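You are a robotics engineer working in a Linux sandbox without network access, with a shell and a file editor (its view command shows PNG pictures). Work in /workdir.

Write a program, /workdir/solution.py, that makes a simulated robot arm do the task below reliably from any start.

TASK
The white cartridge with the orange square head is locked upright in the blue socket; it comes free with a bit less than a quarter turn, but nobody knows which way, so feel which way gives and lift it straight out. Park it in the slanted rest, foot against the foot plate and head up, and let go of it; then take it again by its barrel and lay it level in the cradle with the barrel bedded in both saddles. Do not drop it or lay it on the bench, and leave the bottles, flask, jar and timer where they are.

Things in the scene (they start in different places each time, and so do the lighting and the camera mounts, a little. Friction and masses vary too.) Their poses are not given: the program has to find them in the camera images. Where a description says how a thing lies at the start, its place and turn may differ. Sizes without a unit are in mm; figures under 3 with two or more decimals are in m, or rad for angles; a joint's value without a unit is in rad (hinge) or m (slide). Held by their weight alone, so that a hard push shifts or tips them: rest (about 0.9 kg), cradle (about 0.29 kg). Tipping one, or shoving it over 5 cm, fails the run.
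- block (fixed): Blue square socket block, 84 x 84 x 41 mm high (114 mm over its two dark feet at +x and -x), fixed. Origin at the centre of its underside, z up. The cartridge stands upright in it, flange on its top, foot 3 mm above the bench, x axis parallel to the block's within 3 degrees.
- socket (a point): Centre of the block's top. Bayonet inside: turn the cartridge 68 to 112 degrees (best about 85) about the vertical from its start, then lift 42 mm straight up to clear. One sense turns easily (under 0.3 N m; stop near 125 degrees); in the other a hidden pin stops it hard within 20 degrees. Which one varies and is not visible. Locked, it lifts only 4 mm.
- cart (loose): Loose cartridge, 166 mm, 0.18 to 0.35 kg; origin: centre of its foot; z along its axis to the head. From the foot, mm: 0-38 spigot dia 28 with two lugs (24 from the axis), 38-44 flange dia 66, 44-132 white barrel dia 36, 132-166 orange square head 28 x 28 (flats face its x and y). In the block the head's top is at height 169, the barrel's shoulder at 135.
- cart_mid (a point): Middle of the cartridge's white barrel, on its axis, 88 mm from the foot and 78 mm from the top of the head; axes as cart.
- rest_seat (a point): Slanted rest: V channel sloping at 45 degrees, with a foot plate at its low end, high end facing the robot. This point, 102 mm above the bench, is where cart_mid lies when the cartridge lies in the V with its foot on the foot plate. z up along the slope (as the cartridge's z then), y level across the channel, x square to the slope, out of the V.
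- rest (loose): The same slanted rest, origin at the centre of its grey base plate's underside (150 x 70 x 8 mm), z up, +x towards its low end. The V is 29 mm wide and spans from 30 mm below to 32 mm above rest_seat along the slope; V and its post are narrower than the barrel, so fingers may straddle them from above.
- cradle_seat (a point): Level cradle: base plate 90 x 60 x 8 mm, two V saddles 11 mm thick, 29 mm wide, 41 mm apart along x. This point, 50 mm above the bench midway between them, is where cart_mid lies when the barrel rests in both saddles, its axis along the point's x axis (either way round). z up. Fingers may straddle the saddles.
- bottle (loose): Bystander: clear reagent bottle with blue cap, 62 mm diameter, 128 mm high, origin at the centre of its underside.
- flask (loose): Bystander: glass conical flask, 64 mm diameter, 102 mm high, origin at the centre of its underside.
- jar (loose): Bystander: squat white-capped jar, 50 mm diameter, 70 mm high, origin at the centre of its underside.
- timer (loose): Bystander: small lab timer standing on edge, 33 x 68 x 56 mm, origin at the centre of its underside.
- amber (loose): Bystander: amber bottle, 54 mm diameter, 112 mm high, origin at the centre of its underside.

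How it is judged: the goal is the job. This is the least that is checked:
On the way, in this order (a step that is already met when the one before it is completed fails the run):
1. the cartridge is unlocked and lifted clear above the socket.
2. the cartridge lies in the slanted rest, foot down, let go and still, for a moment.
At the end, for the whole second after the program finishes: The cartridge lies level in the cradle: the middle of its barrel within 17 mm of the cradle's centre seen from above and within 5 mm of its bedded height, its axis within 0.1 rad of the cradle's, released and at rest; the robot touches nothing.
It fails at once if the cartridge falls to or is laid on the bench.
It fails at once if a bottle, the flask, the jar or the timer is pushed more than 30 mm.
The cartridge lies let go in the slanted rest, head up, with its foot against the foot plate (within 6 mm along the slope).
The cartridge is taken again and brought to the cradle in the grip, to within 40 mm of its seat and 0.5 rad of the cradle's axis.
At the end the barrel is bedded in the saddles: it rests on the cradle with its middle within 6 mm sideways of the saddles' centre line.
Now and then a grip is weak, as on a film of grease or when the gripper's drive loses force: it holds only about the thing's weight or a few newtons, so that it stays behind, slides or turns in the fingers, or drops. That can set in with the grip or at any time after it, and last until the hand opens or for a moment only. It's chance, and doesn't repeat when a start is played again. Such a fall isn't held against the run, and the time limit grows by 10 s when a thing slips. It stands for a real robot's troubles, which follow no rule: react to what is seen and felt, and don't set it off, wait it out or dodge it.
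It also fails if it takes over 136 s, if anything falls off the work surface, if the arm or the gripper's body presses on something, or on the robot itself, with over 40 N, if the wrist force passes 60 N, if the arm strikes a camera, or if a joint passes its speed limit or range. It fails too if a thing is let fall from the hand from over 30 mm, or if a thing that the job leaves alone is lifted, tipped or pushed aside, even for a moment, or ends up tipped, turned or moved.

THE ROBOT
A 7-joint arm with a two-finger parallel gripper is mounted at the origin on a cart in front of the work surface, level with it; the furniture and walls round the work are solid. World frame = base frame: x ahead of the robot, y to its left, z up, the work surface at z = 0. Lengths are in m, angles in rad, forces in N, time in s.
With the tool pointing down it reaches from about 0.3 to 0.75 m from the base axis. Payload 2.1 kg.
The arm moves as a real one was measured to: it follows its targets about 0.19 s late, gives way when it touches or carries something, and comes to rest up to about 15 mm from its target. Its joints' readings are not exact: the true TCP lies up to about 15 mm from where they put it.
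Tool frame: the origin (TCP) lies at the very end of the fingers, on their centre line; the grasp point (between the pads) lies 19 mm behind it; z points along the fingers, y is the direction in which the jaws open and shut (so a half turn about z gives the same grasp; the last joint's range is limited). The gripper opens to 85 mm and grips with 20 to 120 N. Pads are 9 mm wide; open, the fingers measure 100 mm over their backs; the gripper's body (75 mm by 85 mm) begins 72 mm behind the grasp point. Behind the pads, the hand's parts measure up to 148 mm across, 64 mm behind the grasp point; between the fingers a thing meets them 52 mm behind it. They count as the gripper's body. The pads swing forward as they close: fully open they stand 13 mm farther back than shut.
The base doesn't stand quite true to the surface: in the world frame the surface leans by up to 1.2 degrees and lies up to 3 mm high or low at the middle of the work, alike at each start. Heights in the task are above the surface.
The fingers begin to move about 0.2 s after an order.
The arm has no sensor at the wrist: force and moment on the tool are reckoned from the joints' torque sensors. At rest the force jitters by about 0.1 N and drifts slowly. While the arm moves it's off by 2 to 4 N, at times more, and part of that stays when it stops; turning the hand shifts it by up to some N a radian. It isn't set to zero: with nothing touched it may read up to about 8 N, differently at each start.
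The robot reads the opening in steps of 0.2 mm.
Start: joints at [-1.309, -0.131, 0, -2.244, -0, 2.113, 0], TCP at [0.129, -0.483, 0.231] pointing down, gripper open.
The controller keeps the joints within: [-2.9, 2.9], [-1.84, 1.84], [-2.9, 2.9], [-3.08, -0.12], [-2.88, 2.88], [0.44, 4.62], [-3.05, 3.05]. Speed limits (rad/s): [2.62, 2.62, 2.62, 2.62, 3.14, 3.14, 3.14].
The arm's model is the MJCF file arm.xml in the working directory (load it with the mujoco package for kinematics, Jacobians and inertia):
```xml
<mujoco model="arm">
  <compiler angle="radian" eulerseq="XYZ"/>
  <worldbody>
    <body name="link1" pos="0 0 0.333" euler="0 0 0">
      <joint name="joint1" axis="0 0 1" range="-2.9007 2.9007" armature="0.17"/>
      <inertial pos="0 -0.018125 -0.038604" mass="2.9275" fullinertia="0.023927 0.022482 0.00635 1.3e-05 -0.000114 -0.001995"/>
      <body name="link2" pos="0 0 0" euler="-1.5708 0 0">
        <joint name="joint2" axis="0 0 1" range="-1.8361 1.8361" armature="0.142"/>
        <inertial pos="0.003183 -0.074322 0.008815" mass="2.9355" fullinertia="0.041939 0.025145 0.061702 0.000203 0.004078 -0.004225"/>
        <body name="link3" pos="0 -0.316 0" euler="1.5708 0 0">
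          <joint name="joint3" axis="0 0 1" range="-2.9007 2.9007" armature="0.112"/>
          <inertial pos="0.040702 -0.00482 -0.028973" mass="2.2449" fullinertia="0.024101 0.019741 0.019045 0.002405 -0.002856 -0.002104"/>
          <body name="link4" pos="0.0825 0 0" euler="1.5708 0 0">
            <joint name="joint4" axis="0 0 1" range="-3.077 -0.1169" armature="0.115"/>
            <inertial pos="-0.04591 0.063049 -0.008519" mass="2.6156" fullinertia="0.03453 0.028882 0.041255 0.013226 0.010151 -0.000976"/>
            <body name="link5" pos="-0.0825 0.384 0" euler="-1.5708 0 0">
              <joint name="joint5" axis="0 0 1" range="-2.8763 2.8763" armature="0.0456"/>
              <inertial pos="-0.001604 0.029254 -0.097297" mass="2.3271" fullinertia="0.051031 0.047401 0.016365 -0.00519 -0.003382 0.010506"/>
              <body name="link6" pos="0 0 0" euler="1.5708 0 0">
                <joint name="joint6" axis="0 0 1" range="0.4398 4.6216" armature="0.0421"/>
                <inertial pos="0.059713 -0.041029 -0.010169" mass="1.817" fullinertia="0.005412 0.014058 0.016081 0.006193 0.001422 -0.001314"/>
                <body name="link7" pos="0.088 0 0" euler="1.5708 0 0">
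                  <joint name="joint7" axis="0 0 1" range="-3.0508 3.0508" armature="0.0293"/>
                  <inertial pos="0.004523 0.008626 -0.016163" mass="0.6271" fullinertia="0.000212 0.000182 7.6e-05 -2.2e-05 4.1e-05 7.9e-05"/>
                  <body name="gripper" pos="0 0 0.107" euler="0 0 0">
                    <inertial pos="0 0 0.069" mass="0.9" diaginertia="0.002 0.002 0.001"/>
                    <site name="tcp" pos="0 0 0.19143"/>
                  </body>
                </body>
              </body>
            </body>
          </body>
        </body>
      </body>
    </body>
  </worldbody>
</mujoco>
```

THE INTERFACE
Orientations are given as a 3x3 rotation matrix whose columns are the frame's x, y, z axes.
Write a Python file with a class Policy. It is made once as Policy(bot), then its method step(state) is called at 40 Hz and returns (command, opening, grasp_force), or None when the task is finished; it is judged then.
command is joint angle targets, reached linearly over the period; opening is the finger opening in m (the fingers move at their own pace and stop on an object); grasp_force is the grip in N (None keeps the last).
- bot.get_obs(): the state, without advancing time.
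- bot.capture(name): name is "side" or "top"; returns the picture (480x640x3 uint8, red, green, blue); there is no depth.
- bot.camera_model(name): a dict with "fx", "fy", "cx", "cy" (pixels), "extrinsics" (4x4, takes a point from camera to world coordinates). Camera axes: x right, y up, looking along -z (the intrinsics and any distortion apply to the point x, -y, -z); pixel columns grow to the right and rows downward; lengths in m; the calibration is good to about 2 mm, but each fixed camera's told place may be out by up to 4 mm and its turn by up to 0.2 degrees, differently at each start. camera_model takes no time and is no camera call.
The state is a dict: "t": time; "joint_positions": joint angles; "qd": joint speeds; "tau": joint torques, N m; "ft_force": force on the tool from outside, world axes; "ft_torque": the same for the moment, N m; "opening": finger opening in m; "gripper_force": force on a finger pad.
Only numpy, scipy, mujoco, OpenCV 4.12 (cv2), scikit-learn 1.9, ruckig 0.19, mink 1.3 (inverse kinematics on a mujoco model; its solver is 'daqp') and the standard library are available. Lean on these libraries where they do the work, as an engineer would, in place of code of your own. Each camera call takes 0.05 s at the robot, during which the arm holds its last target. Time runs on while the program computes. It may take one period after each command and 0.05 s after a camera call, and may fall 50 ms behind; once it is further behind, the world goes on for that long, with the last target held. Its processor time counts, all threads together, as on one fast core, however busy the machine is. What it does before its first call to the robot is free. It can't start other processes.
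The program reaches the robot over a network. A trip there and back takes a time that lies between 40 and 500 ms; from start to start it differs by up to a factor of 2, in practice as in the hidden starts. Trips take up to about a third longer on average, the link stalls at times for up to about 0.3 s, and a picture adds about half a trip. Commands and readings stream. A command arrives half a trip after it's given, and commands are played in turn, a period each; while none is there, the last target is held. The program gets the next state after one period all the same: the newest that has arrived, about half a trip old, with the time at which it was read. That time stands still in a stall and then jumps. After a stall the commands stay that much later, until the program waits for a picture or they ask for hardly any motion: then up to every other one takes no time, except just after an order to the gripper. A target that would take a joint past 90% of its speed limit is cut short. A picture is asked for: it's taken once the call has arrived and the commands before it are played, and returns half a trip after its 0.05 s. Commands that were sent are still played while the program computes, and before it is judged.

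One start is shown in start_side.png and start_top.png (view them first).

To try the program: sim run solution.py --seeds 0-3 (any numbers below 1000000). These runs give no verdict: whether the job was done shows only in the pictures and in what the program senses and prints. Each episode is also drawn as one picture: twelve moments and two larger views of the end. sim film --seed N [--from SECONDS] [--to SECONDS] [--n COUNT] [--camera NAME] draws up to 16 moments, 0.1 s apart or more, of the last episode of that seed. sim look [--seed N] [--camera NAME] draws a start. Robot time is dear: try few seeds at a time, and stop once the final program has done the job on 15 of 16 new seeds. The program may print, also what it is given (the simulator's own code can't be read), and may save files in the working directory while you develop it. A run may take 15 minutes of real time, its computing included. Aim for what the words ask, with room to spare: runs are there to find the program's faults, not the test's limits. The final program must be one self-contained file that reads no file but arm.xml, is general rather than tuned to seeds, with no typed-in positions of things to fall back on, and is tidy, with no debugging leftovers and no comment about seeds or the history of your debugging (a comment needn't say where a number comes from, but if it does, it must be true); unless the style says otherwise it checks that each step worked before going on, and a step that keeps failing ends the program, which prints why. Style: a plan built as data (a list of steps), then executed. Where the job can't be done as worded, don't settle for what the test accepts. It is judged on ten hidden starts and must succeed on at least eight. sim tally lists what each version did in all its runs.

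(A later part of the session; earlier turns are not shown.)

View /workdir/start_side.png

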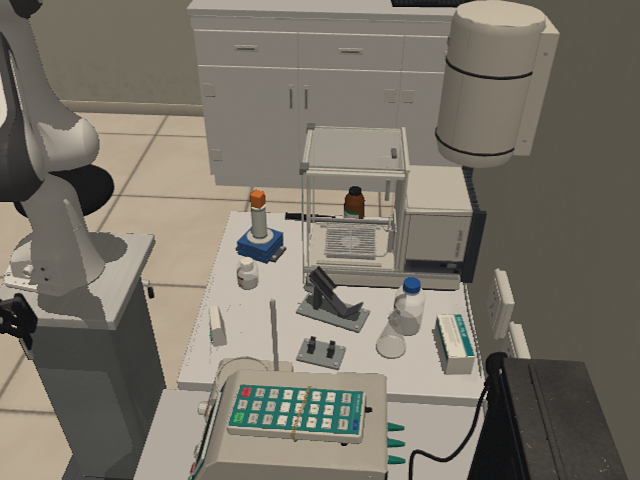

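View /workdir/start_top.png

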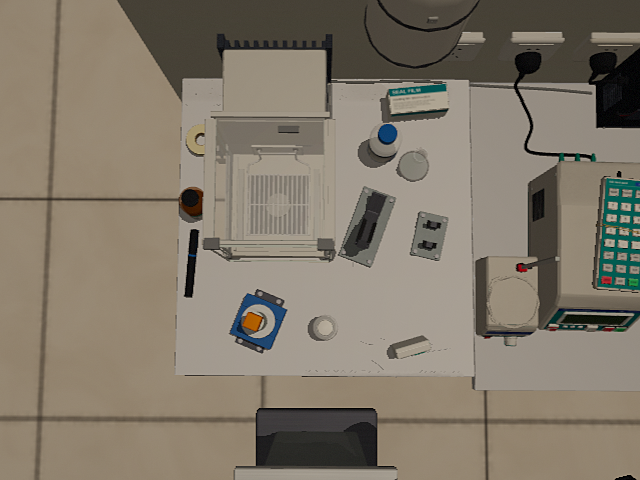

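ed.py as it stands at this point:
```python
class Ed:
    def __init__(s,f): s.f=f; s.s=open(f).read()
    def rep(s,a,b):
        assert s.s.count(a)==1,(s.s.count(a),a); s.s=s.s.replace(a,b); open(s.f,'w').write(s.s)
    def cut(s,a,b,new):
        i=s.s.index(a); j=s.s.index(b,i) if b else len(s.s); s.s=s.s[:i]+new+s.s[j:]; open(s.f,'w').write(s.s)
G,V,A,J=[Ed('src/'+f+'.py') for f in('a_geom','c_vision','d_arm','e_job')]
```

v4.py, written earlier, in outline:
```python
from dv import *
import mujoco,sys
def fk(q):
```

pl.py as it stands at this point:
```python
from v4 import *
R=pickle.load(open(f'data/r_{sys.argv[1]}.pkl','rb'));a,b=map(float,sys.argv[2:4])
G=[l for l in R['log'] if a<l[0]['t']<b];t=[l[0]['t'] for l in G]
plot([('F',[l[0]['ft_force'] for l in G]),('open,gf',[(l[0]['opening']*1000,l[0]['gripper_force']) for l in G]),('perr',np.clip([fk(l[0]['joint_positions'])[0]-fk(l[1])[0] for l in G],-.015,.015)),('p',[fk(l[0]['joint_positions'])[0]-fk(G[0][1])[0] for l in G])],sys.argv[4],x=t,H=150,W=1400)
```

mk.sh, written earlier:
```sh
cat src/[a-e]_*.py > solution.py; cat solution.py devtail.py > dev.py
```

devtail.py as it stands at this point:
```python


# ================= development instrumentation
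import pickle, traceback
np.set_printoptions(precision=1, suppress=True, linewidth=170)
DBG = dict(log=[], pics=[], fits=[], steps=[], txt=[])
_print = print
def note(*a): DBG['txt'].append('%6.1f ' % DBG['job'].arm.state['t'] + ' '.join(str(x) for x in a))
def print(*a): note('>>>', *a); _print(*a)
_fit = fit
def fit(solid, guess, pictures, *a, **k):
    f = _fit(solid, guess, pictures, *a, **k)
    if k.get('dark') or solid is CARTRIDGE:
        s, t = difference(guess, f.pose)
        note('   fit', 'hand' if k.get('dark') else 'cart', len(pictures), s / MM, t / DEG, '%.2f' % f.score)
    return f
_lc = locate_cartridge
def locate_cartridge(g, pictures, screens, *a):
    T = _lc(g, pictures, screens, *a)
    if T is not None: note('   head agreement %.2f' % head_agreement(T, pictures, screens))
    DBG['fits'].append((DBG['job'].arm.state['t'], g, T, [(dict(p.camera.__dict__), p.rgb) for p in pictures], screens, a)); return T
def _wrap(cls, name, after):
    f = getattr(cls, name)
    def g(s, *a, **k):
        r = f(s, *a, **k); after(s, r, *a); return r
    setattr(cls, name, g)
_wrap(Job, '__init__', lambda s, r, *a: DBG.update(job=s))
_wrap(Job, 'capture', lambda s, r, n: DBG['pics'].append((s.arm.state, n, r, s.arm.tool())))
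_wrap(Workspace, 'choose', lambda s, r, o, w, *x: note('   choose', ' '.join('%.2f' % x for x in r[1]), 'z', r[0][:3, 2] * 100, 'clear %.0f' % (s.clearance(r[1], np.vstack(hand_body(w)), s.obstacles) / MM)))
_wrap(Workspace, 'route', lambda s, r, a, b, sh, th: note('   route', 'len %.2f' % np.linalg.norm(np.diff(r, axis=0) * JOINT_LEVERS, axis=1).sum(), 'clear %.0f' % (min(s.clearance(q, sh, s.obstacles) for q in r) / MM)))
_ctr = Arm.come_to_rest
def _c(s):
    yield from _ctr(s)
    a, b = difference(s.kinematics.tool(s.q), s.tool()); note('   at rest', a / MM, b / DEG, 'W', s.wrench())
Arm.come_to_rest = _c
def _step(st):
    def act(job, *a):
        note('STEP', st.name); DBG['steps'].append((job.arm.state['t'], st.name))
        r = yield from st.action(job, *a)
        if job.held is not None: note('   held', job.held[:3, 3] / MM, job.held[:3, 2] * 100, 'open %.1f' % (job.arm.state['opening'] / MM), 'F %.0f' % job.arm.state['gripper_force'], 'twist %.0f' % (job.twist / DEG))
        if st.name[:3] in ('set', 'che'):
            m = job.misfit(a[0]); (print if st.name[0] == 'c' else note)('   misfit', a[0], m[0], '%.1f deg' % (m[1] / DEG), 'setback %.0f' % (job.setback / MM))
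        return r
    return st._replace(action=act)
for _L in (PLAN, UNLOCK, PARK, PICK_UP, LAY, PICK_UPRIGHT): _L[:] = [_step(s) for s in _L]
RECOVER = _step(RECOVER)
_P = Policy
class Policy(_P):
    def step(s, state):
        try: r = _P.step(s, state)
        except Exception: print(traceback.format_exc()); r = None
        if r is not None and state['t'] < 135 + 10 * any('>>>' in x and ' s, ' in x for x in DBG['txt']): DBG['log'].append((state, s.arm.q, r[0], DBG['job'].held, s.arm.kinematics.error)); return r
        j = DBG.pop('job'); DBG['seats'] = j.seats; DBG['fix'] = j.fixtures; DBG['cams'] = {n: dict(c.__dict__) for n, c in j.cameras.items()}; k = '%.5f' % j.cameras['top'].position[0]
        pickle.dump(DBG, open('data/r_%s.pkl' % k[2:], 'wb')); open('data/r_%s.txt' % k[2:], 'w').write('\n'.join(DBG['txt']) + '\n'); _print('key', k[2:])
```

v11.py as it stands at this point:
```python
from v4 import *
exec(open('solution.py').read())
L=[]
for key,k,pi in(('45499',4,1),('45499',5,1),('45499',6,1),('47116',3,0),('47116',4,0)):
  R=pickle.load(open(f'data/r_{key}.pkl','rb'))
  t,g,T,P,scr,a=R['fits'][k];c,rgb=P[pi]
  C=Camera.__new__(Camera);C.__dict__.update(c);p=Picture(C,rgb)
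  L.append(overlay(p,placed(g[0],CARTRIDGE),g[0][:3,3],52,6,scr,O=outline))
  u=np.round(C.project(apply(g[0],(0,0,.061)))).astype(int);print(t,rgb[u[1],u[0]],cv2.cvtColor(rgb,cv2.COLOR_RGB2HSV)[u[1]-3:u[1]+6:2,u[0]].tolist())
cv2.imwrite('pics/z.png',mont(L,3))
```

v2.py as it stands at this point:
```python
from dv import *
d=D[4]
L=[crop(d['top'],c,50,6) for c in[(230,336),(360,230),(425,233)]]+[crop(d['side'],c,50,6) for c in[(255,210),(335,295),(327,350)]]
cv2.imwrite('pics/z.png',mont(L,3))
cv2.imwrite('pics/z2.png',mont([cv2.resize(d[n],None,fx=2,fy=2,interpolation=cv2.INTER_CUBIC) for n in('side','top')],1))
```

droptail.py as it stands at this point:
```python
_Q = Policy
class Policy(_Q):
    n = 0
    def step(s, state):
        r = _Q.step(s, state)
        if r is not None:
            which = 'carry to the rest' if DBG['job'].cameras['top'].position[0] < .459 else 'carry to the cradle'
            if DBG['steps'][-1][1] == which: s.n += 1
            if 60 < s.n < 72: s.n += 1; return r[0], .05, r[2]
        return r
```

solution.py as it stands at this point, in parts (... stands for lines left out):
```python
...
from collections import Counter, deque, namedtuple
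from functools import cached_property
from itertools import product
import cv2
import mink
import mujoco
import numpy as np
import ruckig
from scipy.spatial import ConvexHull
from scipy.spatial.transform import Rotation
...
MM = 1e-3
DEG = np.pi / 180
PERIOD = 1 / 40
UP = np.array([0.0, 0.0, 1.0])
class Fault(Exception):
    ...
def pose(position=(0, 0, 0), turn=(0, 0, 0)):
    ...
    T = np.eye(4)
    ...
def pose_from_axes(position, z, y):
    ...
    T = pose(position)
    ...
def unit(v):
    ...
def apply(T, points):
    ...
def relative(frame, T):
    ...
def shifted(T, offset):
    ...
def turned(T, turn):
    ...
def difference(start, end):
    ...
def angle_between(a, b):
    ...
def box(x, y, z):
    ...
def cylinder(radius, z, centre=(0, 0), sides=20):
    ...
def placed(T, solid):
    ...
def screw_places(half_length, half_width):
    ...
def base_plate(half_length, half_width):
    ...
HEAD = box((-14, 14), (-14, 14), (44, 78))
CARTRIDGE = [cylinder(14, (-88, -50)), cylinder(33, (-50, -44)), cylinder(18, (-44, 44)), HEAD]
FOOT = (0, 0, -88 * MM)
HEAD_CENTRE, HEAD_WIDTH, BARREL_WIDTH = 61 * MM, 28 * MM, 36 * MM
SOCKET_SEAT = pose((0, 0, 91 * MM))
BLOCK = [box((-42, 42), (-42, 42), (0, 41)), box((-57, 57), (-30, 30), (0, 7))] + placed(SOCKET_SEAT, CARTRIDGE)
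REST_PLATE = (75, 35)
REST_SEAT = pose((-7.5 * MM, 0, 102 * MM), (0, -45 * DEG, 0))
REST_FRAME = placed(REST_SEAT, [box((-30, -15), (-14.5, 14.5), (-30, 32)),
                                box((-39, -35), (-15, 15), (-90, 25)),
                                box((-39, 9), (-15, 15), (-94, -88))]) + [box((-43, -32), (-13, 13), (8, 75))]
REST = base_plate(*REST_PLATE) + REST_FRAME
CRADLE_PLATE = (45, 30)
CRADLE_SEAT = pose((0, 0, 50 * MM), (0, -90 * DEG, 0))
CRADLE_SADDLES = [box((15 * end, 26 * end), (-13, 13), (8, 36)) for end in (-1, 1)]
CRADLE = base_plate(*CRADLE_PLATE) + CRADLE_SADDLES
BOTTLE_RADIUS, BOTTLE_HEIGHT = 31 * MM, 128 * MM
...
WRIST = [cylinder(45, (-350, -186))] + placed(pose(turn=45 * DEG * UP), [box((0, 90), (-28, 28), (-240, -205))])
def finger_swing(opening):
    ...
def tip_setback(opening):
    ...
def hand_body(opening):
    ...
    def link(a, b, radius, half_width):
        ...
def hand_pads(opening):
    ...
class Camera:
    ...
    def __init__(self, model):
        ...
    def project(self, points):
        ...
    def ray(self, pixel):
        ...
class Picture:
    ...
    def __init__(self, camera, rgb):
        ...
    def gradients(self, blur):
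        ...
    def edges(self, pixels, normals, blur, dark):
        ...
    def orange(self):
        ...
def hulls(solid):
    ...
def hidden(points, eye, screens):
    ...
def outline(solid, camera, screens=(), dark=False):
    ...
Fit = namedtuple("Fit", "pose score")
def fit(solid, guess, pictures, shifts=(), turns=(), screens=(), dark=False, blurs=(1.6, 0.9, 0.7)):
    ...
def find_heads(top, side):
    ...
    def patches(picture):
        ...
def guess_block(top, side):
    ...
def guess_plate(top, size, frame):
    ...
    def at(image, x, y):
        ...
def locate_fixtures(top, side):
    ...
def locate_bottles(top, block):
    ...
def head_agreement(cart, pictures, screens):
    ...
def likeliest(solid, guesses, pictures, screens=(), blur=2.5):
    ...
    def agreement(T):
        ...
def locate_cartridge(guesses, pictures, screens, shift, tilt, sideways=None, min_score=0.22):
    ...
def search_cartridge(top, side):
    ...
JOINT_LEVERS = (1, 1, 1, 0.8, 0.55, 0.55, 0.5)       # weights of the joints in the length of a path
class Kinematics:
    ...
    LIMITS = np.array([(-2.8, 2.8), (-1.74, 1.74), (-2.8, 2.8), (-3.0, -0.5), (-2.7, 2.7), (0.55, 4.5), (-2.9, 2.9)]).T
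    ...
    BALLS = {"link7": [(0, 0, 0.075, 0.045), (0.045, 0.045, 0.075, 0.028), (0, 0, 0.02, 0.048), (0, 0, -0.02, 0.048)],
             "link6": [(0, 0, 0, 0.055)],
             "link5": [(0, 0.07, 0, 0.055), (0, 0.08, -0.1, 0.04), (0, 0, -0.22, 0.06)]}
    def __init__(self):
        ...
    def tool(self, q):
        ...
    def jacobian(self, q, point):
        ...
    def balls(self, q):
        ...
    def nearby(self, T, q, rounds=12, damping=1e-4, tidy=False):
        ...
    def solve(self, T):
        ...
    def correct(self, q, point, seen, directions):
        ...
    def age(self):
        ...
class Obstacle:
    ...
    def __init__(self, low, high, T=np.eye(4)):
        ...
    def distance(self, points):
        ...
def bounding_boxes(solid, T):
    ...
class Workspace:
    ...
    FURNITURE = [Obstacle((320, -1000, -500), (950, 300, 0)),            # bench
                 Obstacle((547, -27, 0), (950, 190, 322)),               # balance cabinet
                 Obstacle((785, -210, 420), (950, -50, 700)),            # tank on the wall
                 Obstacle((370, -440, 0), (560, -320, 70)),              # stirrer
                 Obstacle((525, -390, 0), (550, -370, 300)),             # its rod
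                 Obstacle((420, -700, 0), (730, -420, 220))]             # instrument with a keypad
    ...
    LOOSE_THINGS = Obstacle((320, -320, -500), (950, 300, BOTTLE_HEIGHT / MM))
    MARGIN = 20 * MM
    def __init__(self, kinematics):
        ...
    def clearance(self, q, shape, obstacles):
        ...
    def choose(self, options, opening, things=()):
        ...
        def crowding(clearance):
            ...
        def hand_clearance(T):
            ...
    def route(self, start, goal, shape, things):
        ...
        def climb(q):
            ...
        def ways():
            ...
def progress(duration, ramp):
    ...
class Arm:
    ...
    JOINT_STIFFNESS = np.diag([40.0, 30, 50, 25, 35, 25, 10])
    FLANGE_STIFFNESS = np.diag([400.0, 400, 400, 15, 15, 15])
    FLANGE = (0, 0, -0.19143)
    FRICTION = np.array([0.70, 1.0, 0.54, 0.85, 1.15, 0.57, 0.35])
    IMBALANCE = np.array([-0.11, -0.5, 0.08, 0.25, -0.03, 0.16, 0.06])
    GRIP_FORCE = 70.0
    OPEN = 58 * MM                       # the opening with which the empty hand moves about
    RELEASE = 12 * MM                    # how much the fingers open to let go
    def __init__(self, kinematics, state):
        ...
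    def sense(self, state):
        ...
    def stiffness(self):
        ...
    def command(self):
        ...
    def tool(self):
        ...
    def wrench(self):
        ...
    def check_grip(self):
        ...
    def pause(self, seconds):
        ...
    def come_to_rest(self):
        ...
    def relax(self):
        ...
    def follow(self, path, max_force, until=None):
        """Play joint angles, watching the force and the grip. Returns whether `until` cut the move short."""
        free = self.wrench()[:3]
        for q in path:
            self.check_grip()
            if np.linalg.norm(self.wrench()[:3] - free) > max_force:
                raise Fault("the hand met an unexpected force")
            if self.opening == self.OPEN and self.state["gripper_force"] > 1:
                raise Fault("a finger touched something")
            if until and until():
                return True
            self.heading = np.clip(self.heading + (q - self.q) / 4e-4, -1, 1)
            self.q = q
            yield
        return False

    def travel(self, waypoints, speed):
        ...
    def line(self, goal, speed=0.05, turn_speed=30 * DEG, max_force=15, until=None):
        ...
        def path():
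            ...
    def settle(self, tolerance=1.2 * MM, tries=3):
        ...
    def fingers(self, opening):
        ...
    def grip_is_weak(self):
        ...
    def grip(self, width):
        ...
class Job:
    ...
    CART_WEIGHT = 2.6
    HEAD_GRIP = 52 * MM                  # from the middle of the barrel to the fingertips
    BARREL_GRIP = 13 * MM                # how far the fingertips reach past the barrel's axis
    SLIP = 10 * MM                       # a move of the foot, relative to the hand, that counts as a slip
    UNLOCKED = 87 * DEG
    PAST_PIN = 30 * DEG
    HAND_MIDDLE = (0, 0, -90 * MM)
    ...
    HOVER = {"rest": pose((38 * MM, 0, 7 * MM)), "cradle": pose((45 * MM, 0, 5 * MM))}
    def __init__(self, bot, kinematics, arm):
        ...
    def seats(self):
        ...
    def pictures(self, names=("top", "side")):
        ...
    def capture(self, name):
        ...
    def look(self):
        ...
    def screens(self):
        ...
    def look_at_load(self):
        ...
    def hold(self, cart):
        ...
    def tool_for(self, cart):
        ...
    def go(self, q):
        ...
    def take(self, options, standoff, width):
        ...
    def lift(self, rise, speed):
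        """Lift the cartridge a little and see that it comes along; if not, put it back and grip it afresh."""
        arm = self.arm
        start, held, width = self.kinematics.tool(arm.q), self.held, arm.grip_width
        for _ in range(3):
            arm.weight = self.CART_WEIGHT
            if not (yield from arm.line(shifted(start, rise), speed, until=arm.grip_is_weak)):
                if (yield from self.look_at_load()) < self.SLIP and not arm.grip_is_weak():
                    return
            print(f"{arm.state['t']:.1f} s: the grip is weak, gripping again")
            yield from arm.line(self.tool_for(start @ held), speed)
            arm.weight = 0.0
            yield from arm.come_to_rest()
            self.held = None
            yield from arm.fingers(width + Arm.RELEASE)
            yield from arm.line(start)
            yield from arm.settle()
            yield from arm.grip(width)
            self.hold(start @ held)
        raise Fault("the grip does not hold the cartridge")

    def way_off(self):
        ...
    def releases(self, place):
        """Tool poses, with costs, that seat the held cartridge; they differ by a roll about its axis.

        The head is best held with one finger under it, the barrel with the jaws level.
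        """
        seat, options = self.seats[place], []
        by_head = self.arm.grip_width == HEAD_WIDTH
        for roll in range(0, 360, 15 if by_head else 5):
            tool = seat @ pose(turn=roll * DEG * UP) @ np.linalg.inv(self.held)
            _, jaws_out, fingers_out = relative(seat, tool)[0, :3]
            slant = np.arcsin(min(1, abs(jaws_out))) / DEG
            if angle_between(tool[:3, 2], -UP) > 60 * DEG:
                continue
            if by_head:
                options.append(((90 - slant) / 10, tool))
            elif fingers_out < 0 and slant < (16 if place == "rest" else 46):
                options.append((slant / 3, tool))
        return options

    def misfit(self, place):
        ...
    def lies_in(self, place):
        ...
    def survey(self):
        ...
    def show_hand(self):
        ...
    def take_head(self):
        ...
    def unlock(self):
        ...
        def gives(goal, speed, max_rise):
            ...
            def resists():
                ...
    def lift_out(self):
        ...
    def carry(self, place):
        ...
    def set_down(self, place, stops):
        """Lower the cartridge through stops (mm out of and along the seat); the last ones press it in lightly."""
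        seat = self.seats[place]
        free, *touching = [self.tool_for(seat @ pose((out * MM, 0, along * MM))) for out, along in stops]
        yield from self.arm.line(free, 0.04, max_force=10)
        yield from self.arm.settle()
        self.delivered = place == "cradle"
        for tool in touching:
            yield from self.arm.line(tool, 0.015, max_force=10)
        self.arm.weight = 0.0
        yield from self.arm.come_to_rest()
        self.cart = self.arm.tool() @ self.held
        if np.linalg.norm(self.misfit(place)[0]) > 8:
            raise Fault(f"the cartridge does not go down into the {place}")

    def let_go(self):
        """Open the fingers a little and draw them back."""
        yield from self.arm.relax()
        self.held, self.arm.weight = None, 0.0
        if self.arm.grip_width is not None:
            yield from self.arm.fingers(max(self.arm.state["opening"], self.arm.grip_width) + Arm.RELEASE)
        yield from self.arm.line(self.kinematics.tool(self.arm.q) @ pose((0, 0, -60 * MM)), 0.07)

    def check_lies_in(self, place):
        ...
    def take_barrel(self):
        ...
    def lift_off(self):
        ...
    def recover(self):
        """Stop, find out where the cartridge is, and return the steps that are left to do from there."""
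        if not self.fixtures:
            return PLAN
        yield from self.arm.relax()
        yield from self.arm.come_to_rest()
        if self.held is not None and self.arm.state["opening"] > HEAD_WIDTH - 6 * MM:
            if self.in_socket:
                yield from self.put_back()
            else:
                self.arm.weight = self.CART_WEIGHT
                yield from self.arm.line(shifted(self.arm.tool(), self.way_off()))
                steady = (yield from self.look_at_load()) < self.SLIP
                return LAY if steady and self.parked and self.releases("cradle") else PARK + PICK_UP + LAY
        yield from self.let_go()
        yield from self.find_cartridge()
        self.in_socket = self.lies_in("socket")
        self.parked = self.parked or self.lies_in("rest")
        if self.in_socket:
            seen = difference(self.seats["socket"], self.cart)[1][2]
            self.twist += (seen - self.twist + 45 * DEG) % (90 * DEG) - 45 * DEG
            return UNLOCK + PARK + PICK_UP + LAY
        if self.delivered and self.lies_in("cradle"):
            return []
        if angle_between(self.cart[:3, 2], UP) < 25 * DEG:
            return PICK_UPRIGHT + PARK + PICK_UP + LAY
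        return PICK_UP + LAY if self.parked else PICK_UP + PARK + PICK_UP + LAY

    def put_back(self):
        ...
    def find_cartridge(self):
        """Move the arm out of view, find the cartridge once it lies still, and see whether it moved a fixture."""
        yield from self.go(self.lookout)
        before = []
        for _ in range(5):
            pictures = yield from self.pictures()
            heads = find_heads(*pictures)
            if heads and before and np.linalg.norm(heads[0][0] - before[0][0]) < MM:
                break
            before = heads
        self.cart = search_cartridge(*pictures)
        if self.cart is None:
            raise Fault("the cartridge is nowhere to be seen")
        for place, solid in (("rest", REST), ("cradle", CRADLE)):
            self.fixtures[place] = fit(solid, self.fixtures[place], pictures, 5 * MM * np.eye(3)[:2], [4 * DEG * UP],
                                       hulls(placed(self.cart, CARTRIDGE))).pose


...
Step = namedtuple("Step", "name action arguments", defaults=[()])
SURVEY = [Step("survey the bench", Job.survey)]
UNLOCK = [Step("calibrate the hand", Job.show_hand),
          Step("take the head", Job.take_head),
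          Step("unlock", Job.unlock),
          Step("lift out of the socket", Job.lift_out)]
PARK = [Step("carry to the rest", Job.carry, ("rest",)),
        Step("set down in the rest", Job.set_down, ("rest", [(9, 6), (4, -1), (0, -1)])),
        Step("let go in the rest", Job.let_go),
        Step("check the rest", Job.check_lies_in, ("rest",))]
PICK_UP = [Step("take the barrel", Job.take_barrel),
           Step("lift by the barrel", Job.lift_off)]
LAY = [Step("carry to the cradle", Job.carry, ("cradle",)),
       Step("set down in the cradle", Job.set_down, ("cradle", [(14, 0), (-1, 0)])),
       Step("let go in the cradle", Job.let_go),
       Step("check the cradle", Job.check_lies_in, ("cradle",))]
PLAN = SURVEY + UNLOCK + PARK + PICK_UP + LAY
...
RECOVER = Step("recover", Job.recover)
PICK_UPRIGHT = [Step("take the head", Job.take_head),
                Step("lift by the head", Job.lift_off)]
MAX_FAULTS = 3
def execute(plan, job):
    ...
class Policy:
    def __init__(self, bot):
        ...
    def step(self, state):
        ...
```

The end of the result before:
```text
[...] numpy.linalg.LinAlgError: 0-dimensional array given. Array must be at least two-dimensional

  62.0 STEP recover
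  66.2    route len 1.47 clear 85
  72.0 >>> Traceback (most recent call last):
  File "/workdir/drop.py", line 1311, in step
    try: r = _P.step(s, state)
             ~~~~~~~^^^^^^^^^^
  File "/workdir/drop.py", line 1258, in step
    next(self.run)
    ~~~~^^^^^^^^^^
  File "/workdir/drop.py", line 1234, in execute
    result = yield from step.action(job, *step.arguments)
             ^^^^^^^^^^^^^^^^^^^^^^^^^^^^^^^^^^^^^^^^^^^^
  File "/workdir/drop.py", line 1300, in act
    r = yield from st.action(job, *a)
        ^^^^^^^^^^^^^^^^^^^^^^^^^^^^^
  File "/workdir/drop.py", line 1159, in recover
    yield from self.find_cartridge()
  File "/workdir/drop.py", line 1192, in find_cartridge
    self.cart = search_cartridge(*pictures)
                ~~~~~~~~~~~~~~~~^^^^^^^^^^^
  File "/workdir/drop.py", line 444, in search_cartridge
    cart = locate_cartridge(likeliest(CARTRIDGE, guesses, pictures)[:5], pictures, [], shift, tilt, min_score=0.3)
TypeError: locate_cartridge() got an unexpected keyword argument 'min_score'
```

```bash
cd /workdir; export OMP_NUM_THREADS=1; python - <<'E'
from ed import *
J.rep('''        self.cart = search_cartridge(*pictures)
        if self.cart is None:
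            raise Fault("the cartridge is nowhere to be seen")
''','''        cart = search_cartridge(*pictures)
        if cart is None:
            raise Fault("the cartridge is nowhere to be seen")
        self.cart = cart
''')
d=Ed('devtail.py');d.rep("(g, pictures, screens, *a):","(g, pictures, screens, *a, **k):");d.rep("_lc(g, pictures, screens, *a)","_lc(g, pictures, screens, *a, **k)")
E
sh mk.sh; cat > t8.py <<'E'
from v4 import *
exec(open('solution.py').read());L=[]
def cam(d):
    c=Camera.__new__(Camera);c.__dict__.update(d);return c
for key in sys.argv[1:]:
    R=pickle.load(open(f'data/r_{key}.pkl','rb'));P=[Picture(cam(R['cams'][p[1]]),p[2]) for p in R['pics'][-2:]]
    T=search_cartridge(*P);print(T)
    L+=[overlay(p,placed(T if T is not None else pose(),CARTRIDGE),(.58,-.05,0),200,2,O=outline) for p in P]
cv2.imwrite('pics/z.png',mont(L,2))
E
python t8.py 45753 46734; python pl.py 45753 12 38 pics/p.png
```

View /workdir/pics/z.png

View /workdir/pics/p.png

```text
None
[[ 0.1189 -0.0445 -0.9919  0.6849]
 [-0.2077 -0.978   0.019  -0.1974]
 [-0.9709  0.2037 -0.1255  0.0285]
 [ 0.      0.      0.      1.    ]]
```

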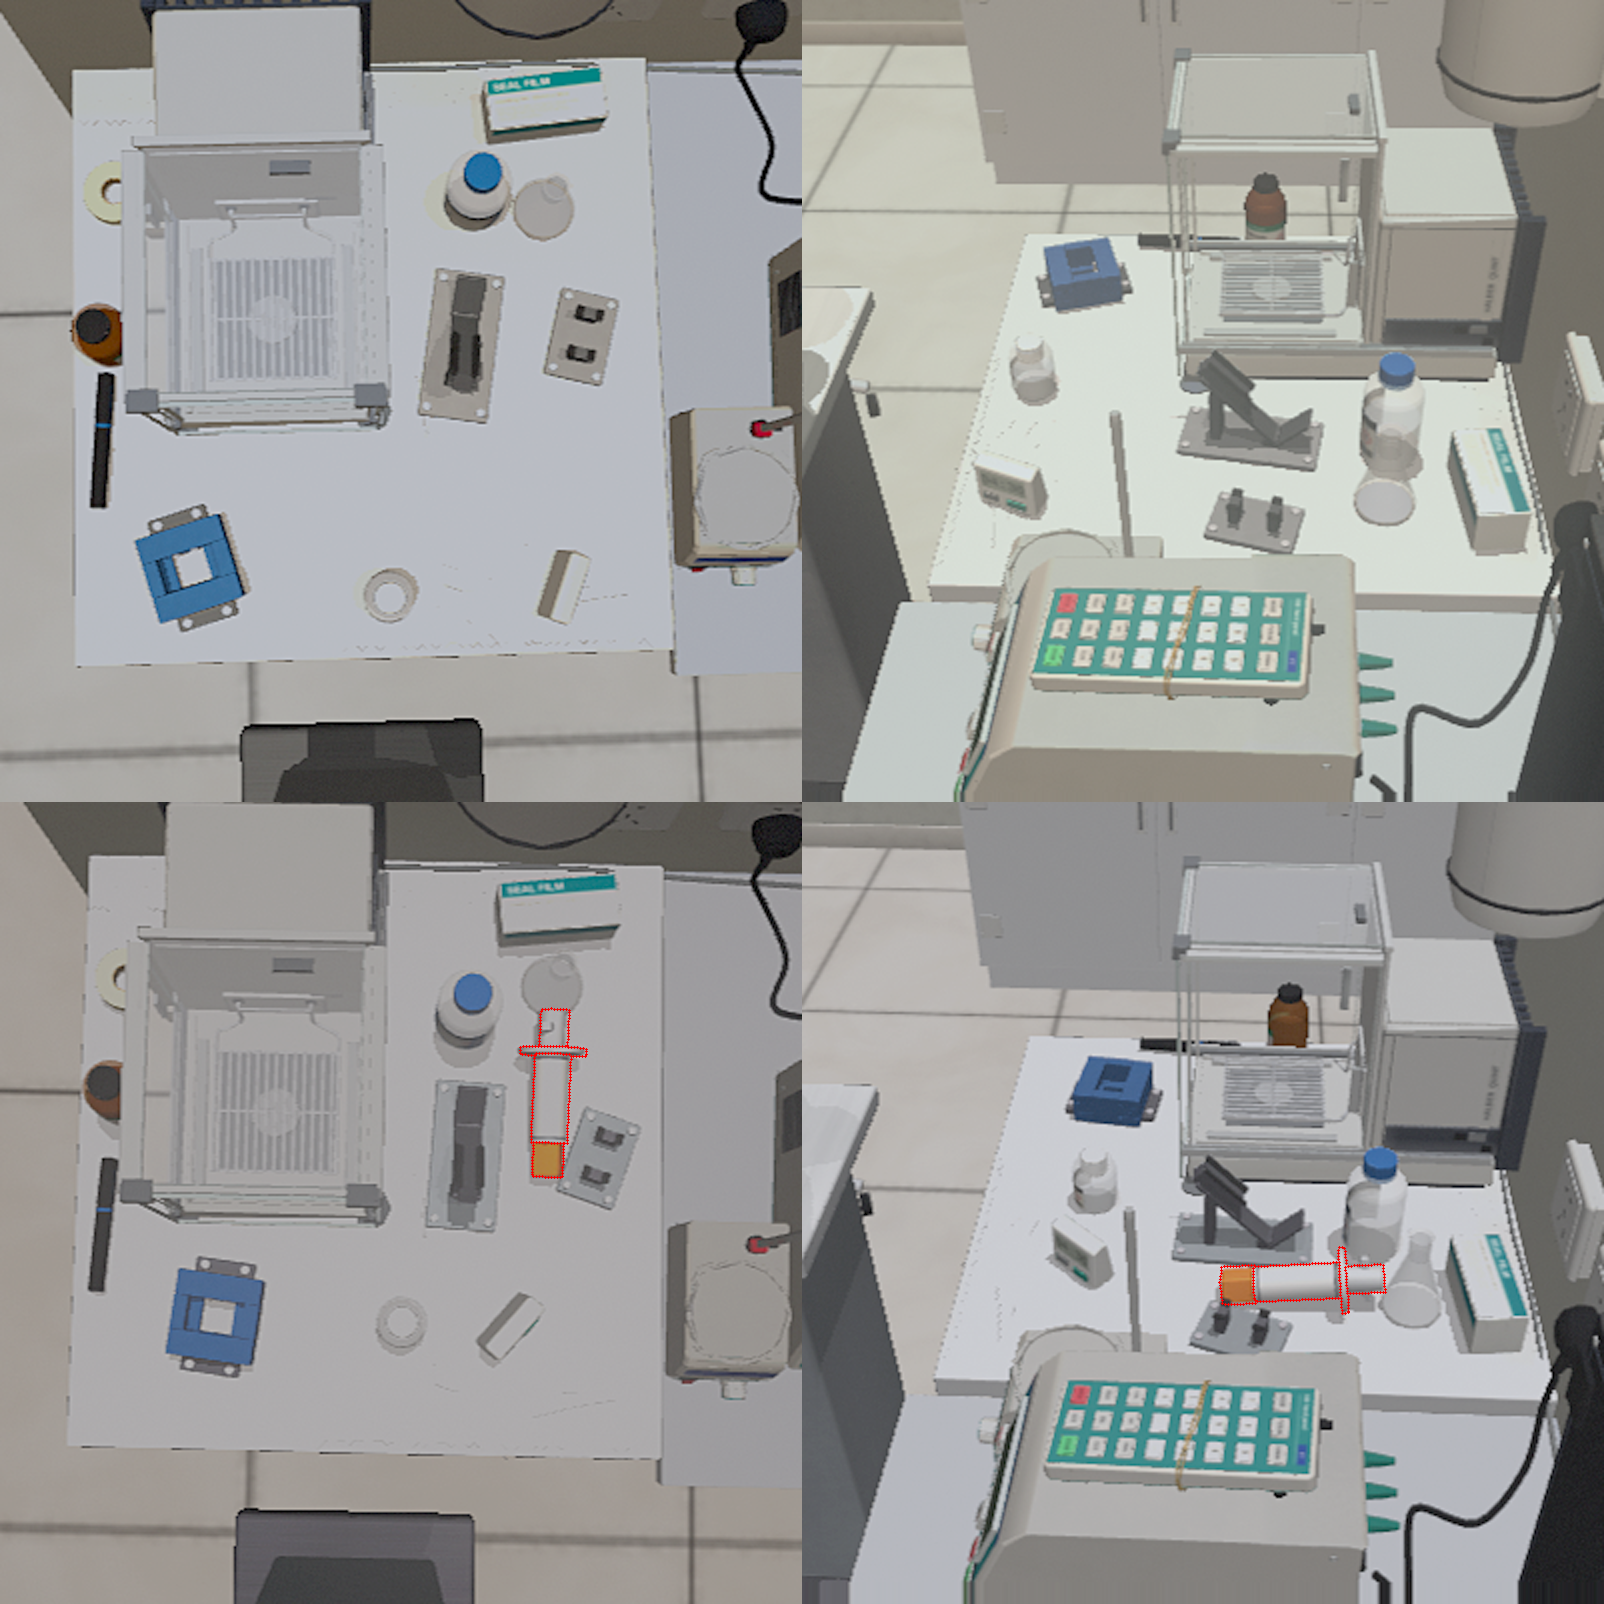

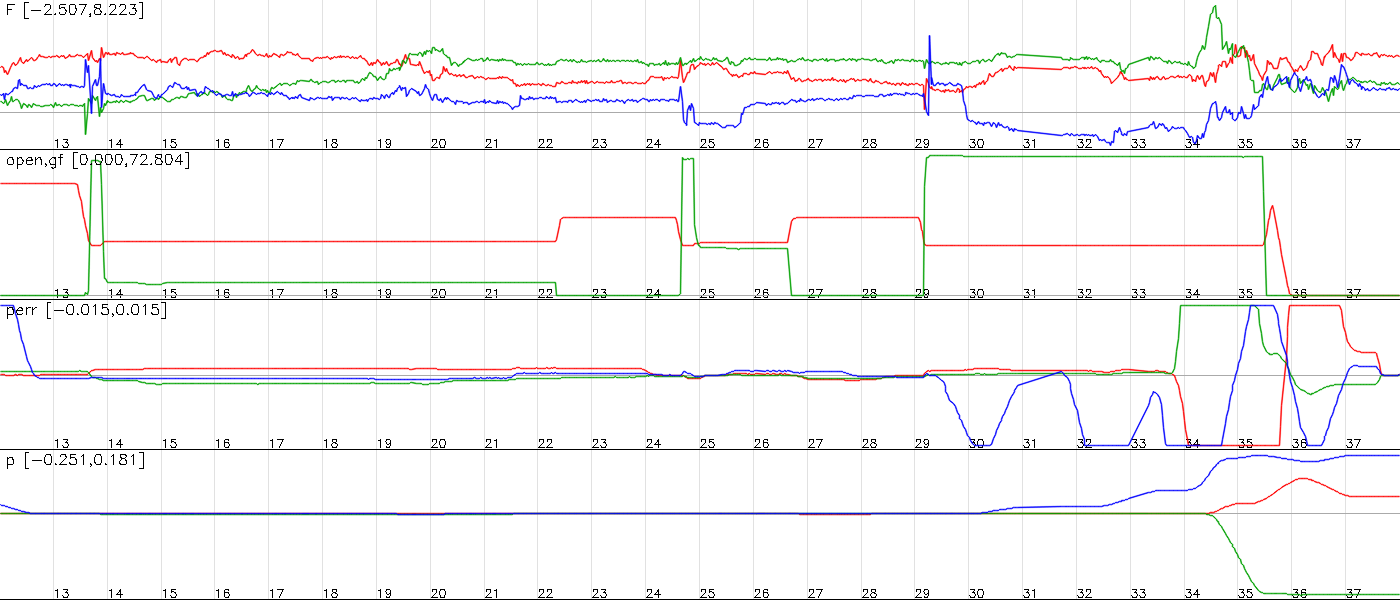

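```bash
cd /workdir; export OMP_NUM_THREADS=1; python - <<'E'
from ed import *
A.cut("            if np.linalg.norm(self.wrench()[:3] - free)","            if until and",'''            finger_touches = self.opening == self.OPEN and self.state["gripper_force"] > 1
            if finger_touches or np.linalg.norm(self.wrench()[:3] - free) > max_force:
                yield from self.relax()
                raise Fault("the hand ran into something")
''')
J.rep('''        yield from self.arm.relax()
        yield from self.arm.come_to_rest()
        if self.held''','''        yield from self.arm.come_to_rest()
        yield from self.arm.relax()
        if self.held''')
J.rep("arm.grip_width\n        for _ in range(3):","arm.grip_width\n        for _ in range(4):")
d=Ed('droptail.py');d.rep("if 60 < s.n < 72:","if 0 < s.n - (60 if 'cradle' in which else 115) < 12:")
E
sh mk.sh; sim run drop.py --seeds 5,6 | tee o; for k in $(grep -oP 'key \K\d+' o); do sed -n '/STEP recover/,$p' data/r_$k.txt | grep -v "at rest"|grep -v "fit cart"; done;  python audit.py $(grep -oP 'key \K\d+' o)
```

View /workdir/pics/z.png

```text
seed 5: ran (100.35 s, 5.51 s of it while the program computed)
  peaks (forces smoothed over 0.04 s; joint_speed as a share of its limit): {'wrist_N': 6.31, 'joint_speed': 0.34}
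  printed:
    32.8 s, carry to the rest: bad grip: the fingers are 33 mm apart, not 28 mm
       misfit rest [ 1.2 -0.8  1. ] 0.8 deg setback 6
       misfit cradle [-0.3  0.1  0.7] 0.5 deg setback 6
    done: the cartridge lies in the cradle
    key 45868
seed 6: ran (84.89 s, 3.49 s of it while the program computed)
  peaks (forces smoothed over 0.04 s; joint_speed as a share of its limit): {'wrist_N': 13.07, 'joint_speed': 0.49}
  printed:
       misfit rest [ 1.8 -0.7  1.3] 0.5 deg setback 6
    63.0 s, carry to the cradle: bad grip: the fingers are 40 mm apart, not 36 mm
    80.6 s, take the barrel: something is in the way
    81.5 s, recover: the hand ran into something
    82.3 s, recover: the hand ran into something
    83.2 s, recover: the hand ran into something
    giving up: 'recover' has failed 3 times
    key 46734
seed 5 drawn, picture: /workdir/pics/film_35_5.png
seed 6 drawn, picture: /workdir/pics/film_35_6.png
2 run
  32.8 STEP recover
  36.2    route len 1.92 clear 70
  41.7    head agreement 0.83
  41.7 STEP take the barrel
  41.7    choose -1.07 0.64 0.45 -2.41 -0.75 3.58 0.25 z [ 65.4  10.  -75. ] clear 26
  41.7    route len 4.94 clear 42
  50.5    fit hand 1 [ 1.1  1.3 -0.1] [0. 0. 0.] 0.58
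  50.5    fit hand 1 [-0.1 -1.2 -1.2] [0. 0. 0.] 0.58
  53.9    held [ -4.3  -0.  -14.2] [-86.7  -0.1 -49.9] open 32.1 F 72 twist -87
  53.9 STEP lift by the barrel
  56.5    fit hand 1 [ 0.9 -0.4  0.1] [0. 0. 0.] 0.56
  56.5    fit hand 1 [-1.5 -0.5 -0.3] [0. 0. 0.] 0.57
  56.5    head agreement 0.58
  56.5    held [ -0.9   0.1 -15.6] [-87.3  -0.  -48.8] open 32.1 F 72 twist -87
  56.5 STEP carry to the rest
  56.5    choose -0.22 0.58 0.00 -1.58 -0.01 1.90 -0.10 z [-26.8   5.7 -96.2] clear 30
  56.5    route len 4.85 clear 35
  66.3    fit hand 1 [1.6 1.7 1.9] [0. 0. 0.] 0.64
  66.3    head agreement 0.99
  67.1    held [ -5.5   0.1 -11.6] [-85.5  -0.  -51.9] open 32.1 F 71 twist -87
  67.1 STEP set down in the rest
  72.2    held [ -5.5   0.1 -11.6] [-85.5  -0.  -51.9] open 32.1 F 72 twist -87
  72.2    misfit rest [ 5.9 -0.   2.7] 0.4 deg setback 6
  72.2 STEP let go in the rest
  74.2 STEP check the rest
  75.7    head agreement 1.00
  75.7 >>>    misfit rest [ 1.2 -0.8  1. ] 0.8 deg setback 6
  75.7 STEP take the barrel
  75.7    choose -0.22 0.44 0.00 -1.85 -0.02 2.20 -0.13 z [ -9.    0.8 -99.6] clear 20
  75.7    route len 0.34 clear 44
  77.9    fit hand 1 [-0.5  0.4  0.5] [0. 0. 0.] 0.64
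  81.3    held [ -3.2  -1.8 -14.8] [-76.4   0.5 -64.5] open 32.9 F 70 twist -87
  81.3 STEP lift by the barrel
  83.5    fit hand 1 [-0.9 -0.2 -0.2] [0. 0. 0.] 0.62
  83.5    head agreement 0.99
  83.5    held [ -1.3  -0.1 -17.4] [-77.1  -0.  -63.7] open 32.9 F 70 twist -87
  83.5 STEP carry to the cradle
  83.5    choose -1.02 0.70 0.56 -2.16 -0.31 3.36 -0.34 z [ 63.7   0.4 -77.1] clear 52
  83.5    route len 2.59 clear 48
  89.6    fit hand 1 [-2.2  0.5 -0.4] [0. 0. 0.] 0.59
  89.6    fit hand 1 [ 1. -1. -1.] [0. 0. 0.] 0.65
  89.6    head agreement 1.00
  90.5    held [ -0.9  -0.1 -19.4] [-77.2  -0.1 -63.5] open 32.9 F 70 twist -87
  90.5 STEP set down in the cradle
  95.1    held [ -0.9  -0.1 -19.4] [-77.2  -0.1 -63.5] open 32.9 F 70 twist -87
  95.1    misfit cradle [-0.2 -0.5 -0.1] 0.1 deg setback 6
  95.1 STEP let go in the cradle
  97.2 STEP check the cradle
  98.6    head agreement 0.96
  98.6 >>>    misfit cradle [-0.3  0.1  0.7] 0.5 deg setback 6
  98.6 >>> done: the cartridge lies in the cradle
  63.0 STEP recover
  66.5    route len 1.67 clear 51
  72.5    head agreement 0.98
  72.5 STEP take the barrel
  72.5    choose -0.13 0.62 -0.19 -1.97 -0.18 2.96 0.53 z [ 31.6 -23.2 -92. ] clear 18
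  72.5    route len 1.88 clear 20
  77.1    fit hand 1 [-1.4 -2.1 -2.1] [0. 0. 0.] 0.57
  80.6 >>> 80.6 s, take the barrel: something is in the way
  80.6 STEP recover
  81.5 >>> 81.5 s, recover: the hand ran into something
  81.5 STEP recover
  82.3 >>> 82.3 s, recover: the hand ran into something
  82.3 STEP recover
  83.2 >>> 83.2 s, recover: the hand ran into something
  83.2 >>> giving up: 'recover' has failed 3 times
45868 furniture 19 @81 take the barrel | bottle gap 56 moved [0.1] rest,cradle [0.3 2.4] weak [32.7417] [33.9417]
46734 furniture 16 @76 take the barrel | bottle gap 21 moved [0.0] rest,cradle [1.9 0.3] weak [62.9833] [64.2083]
```

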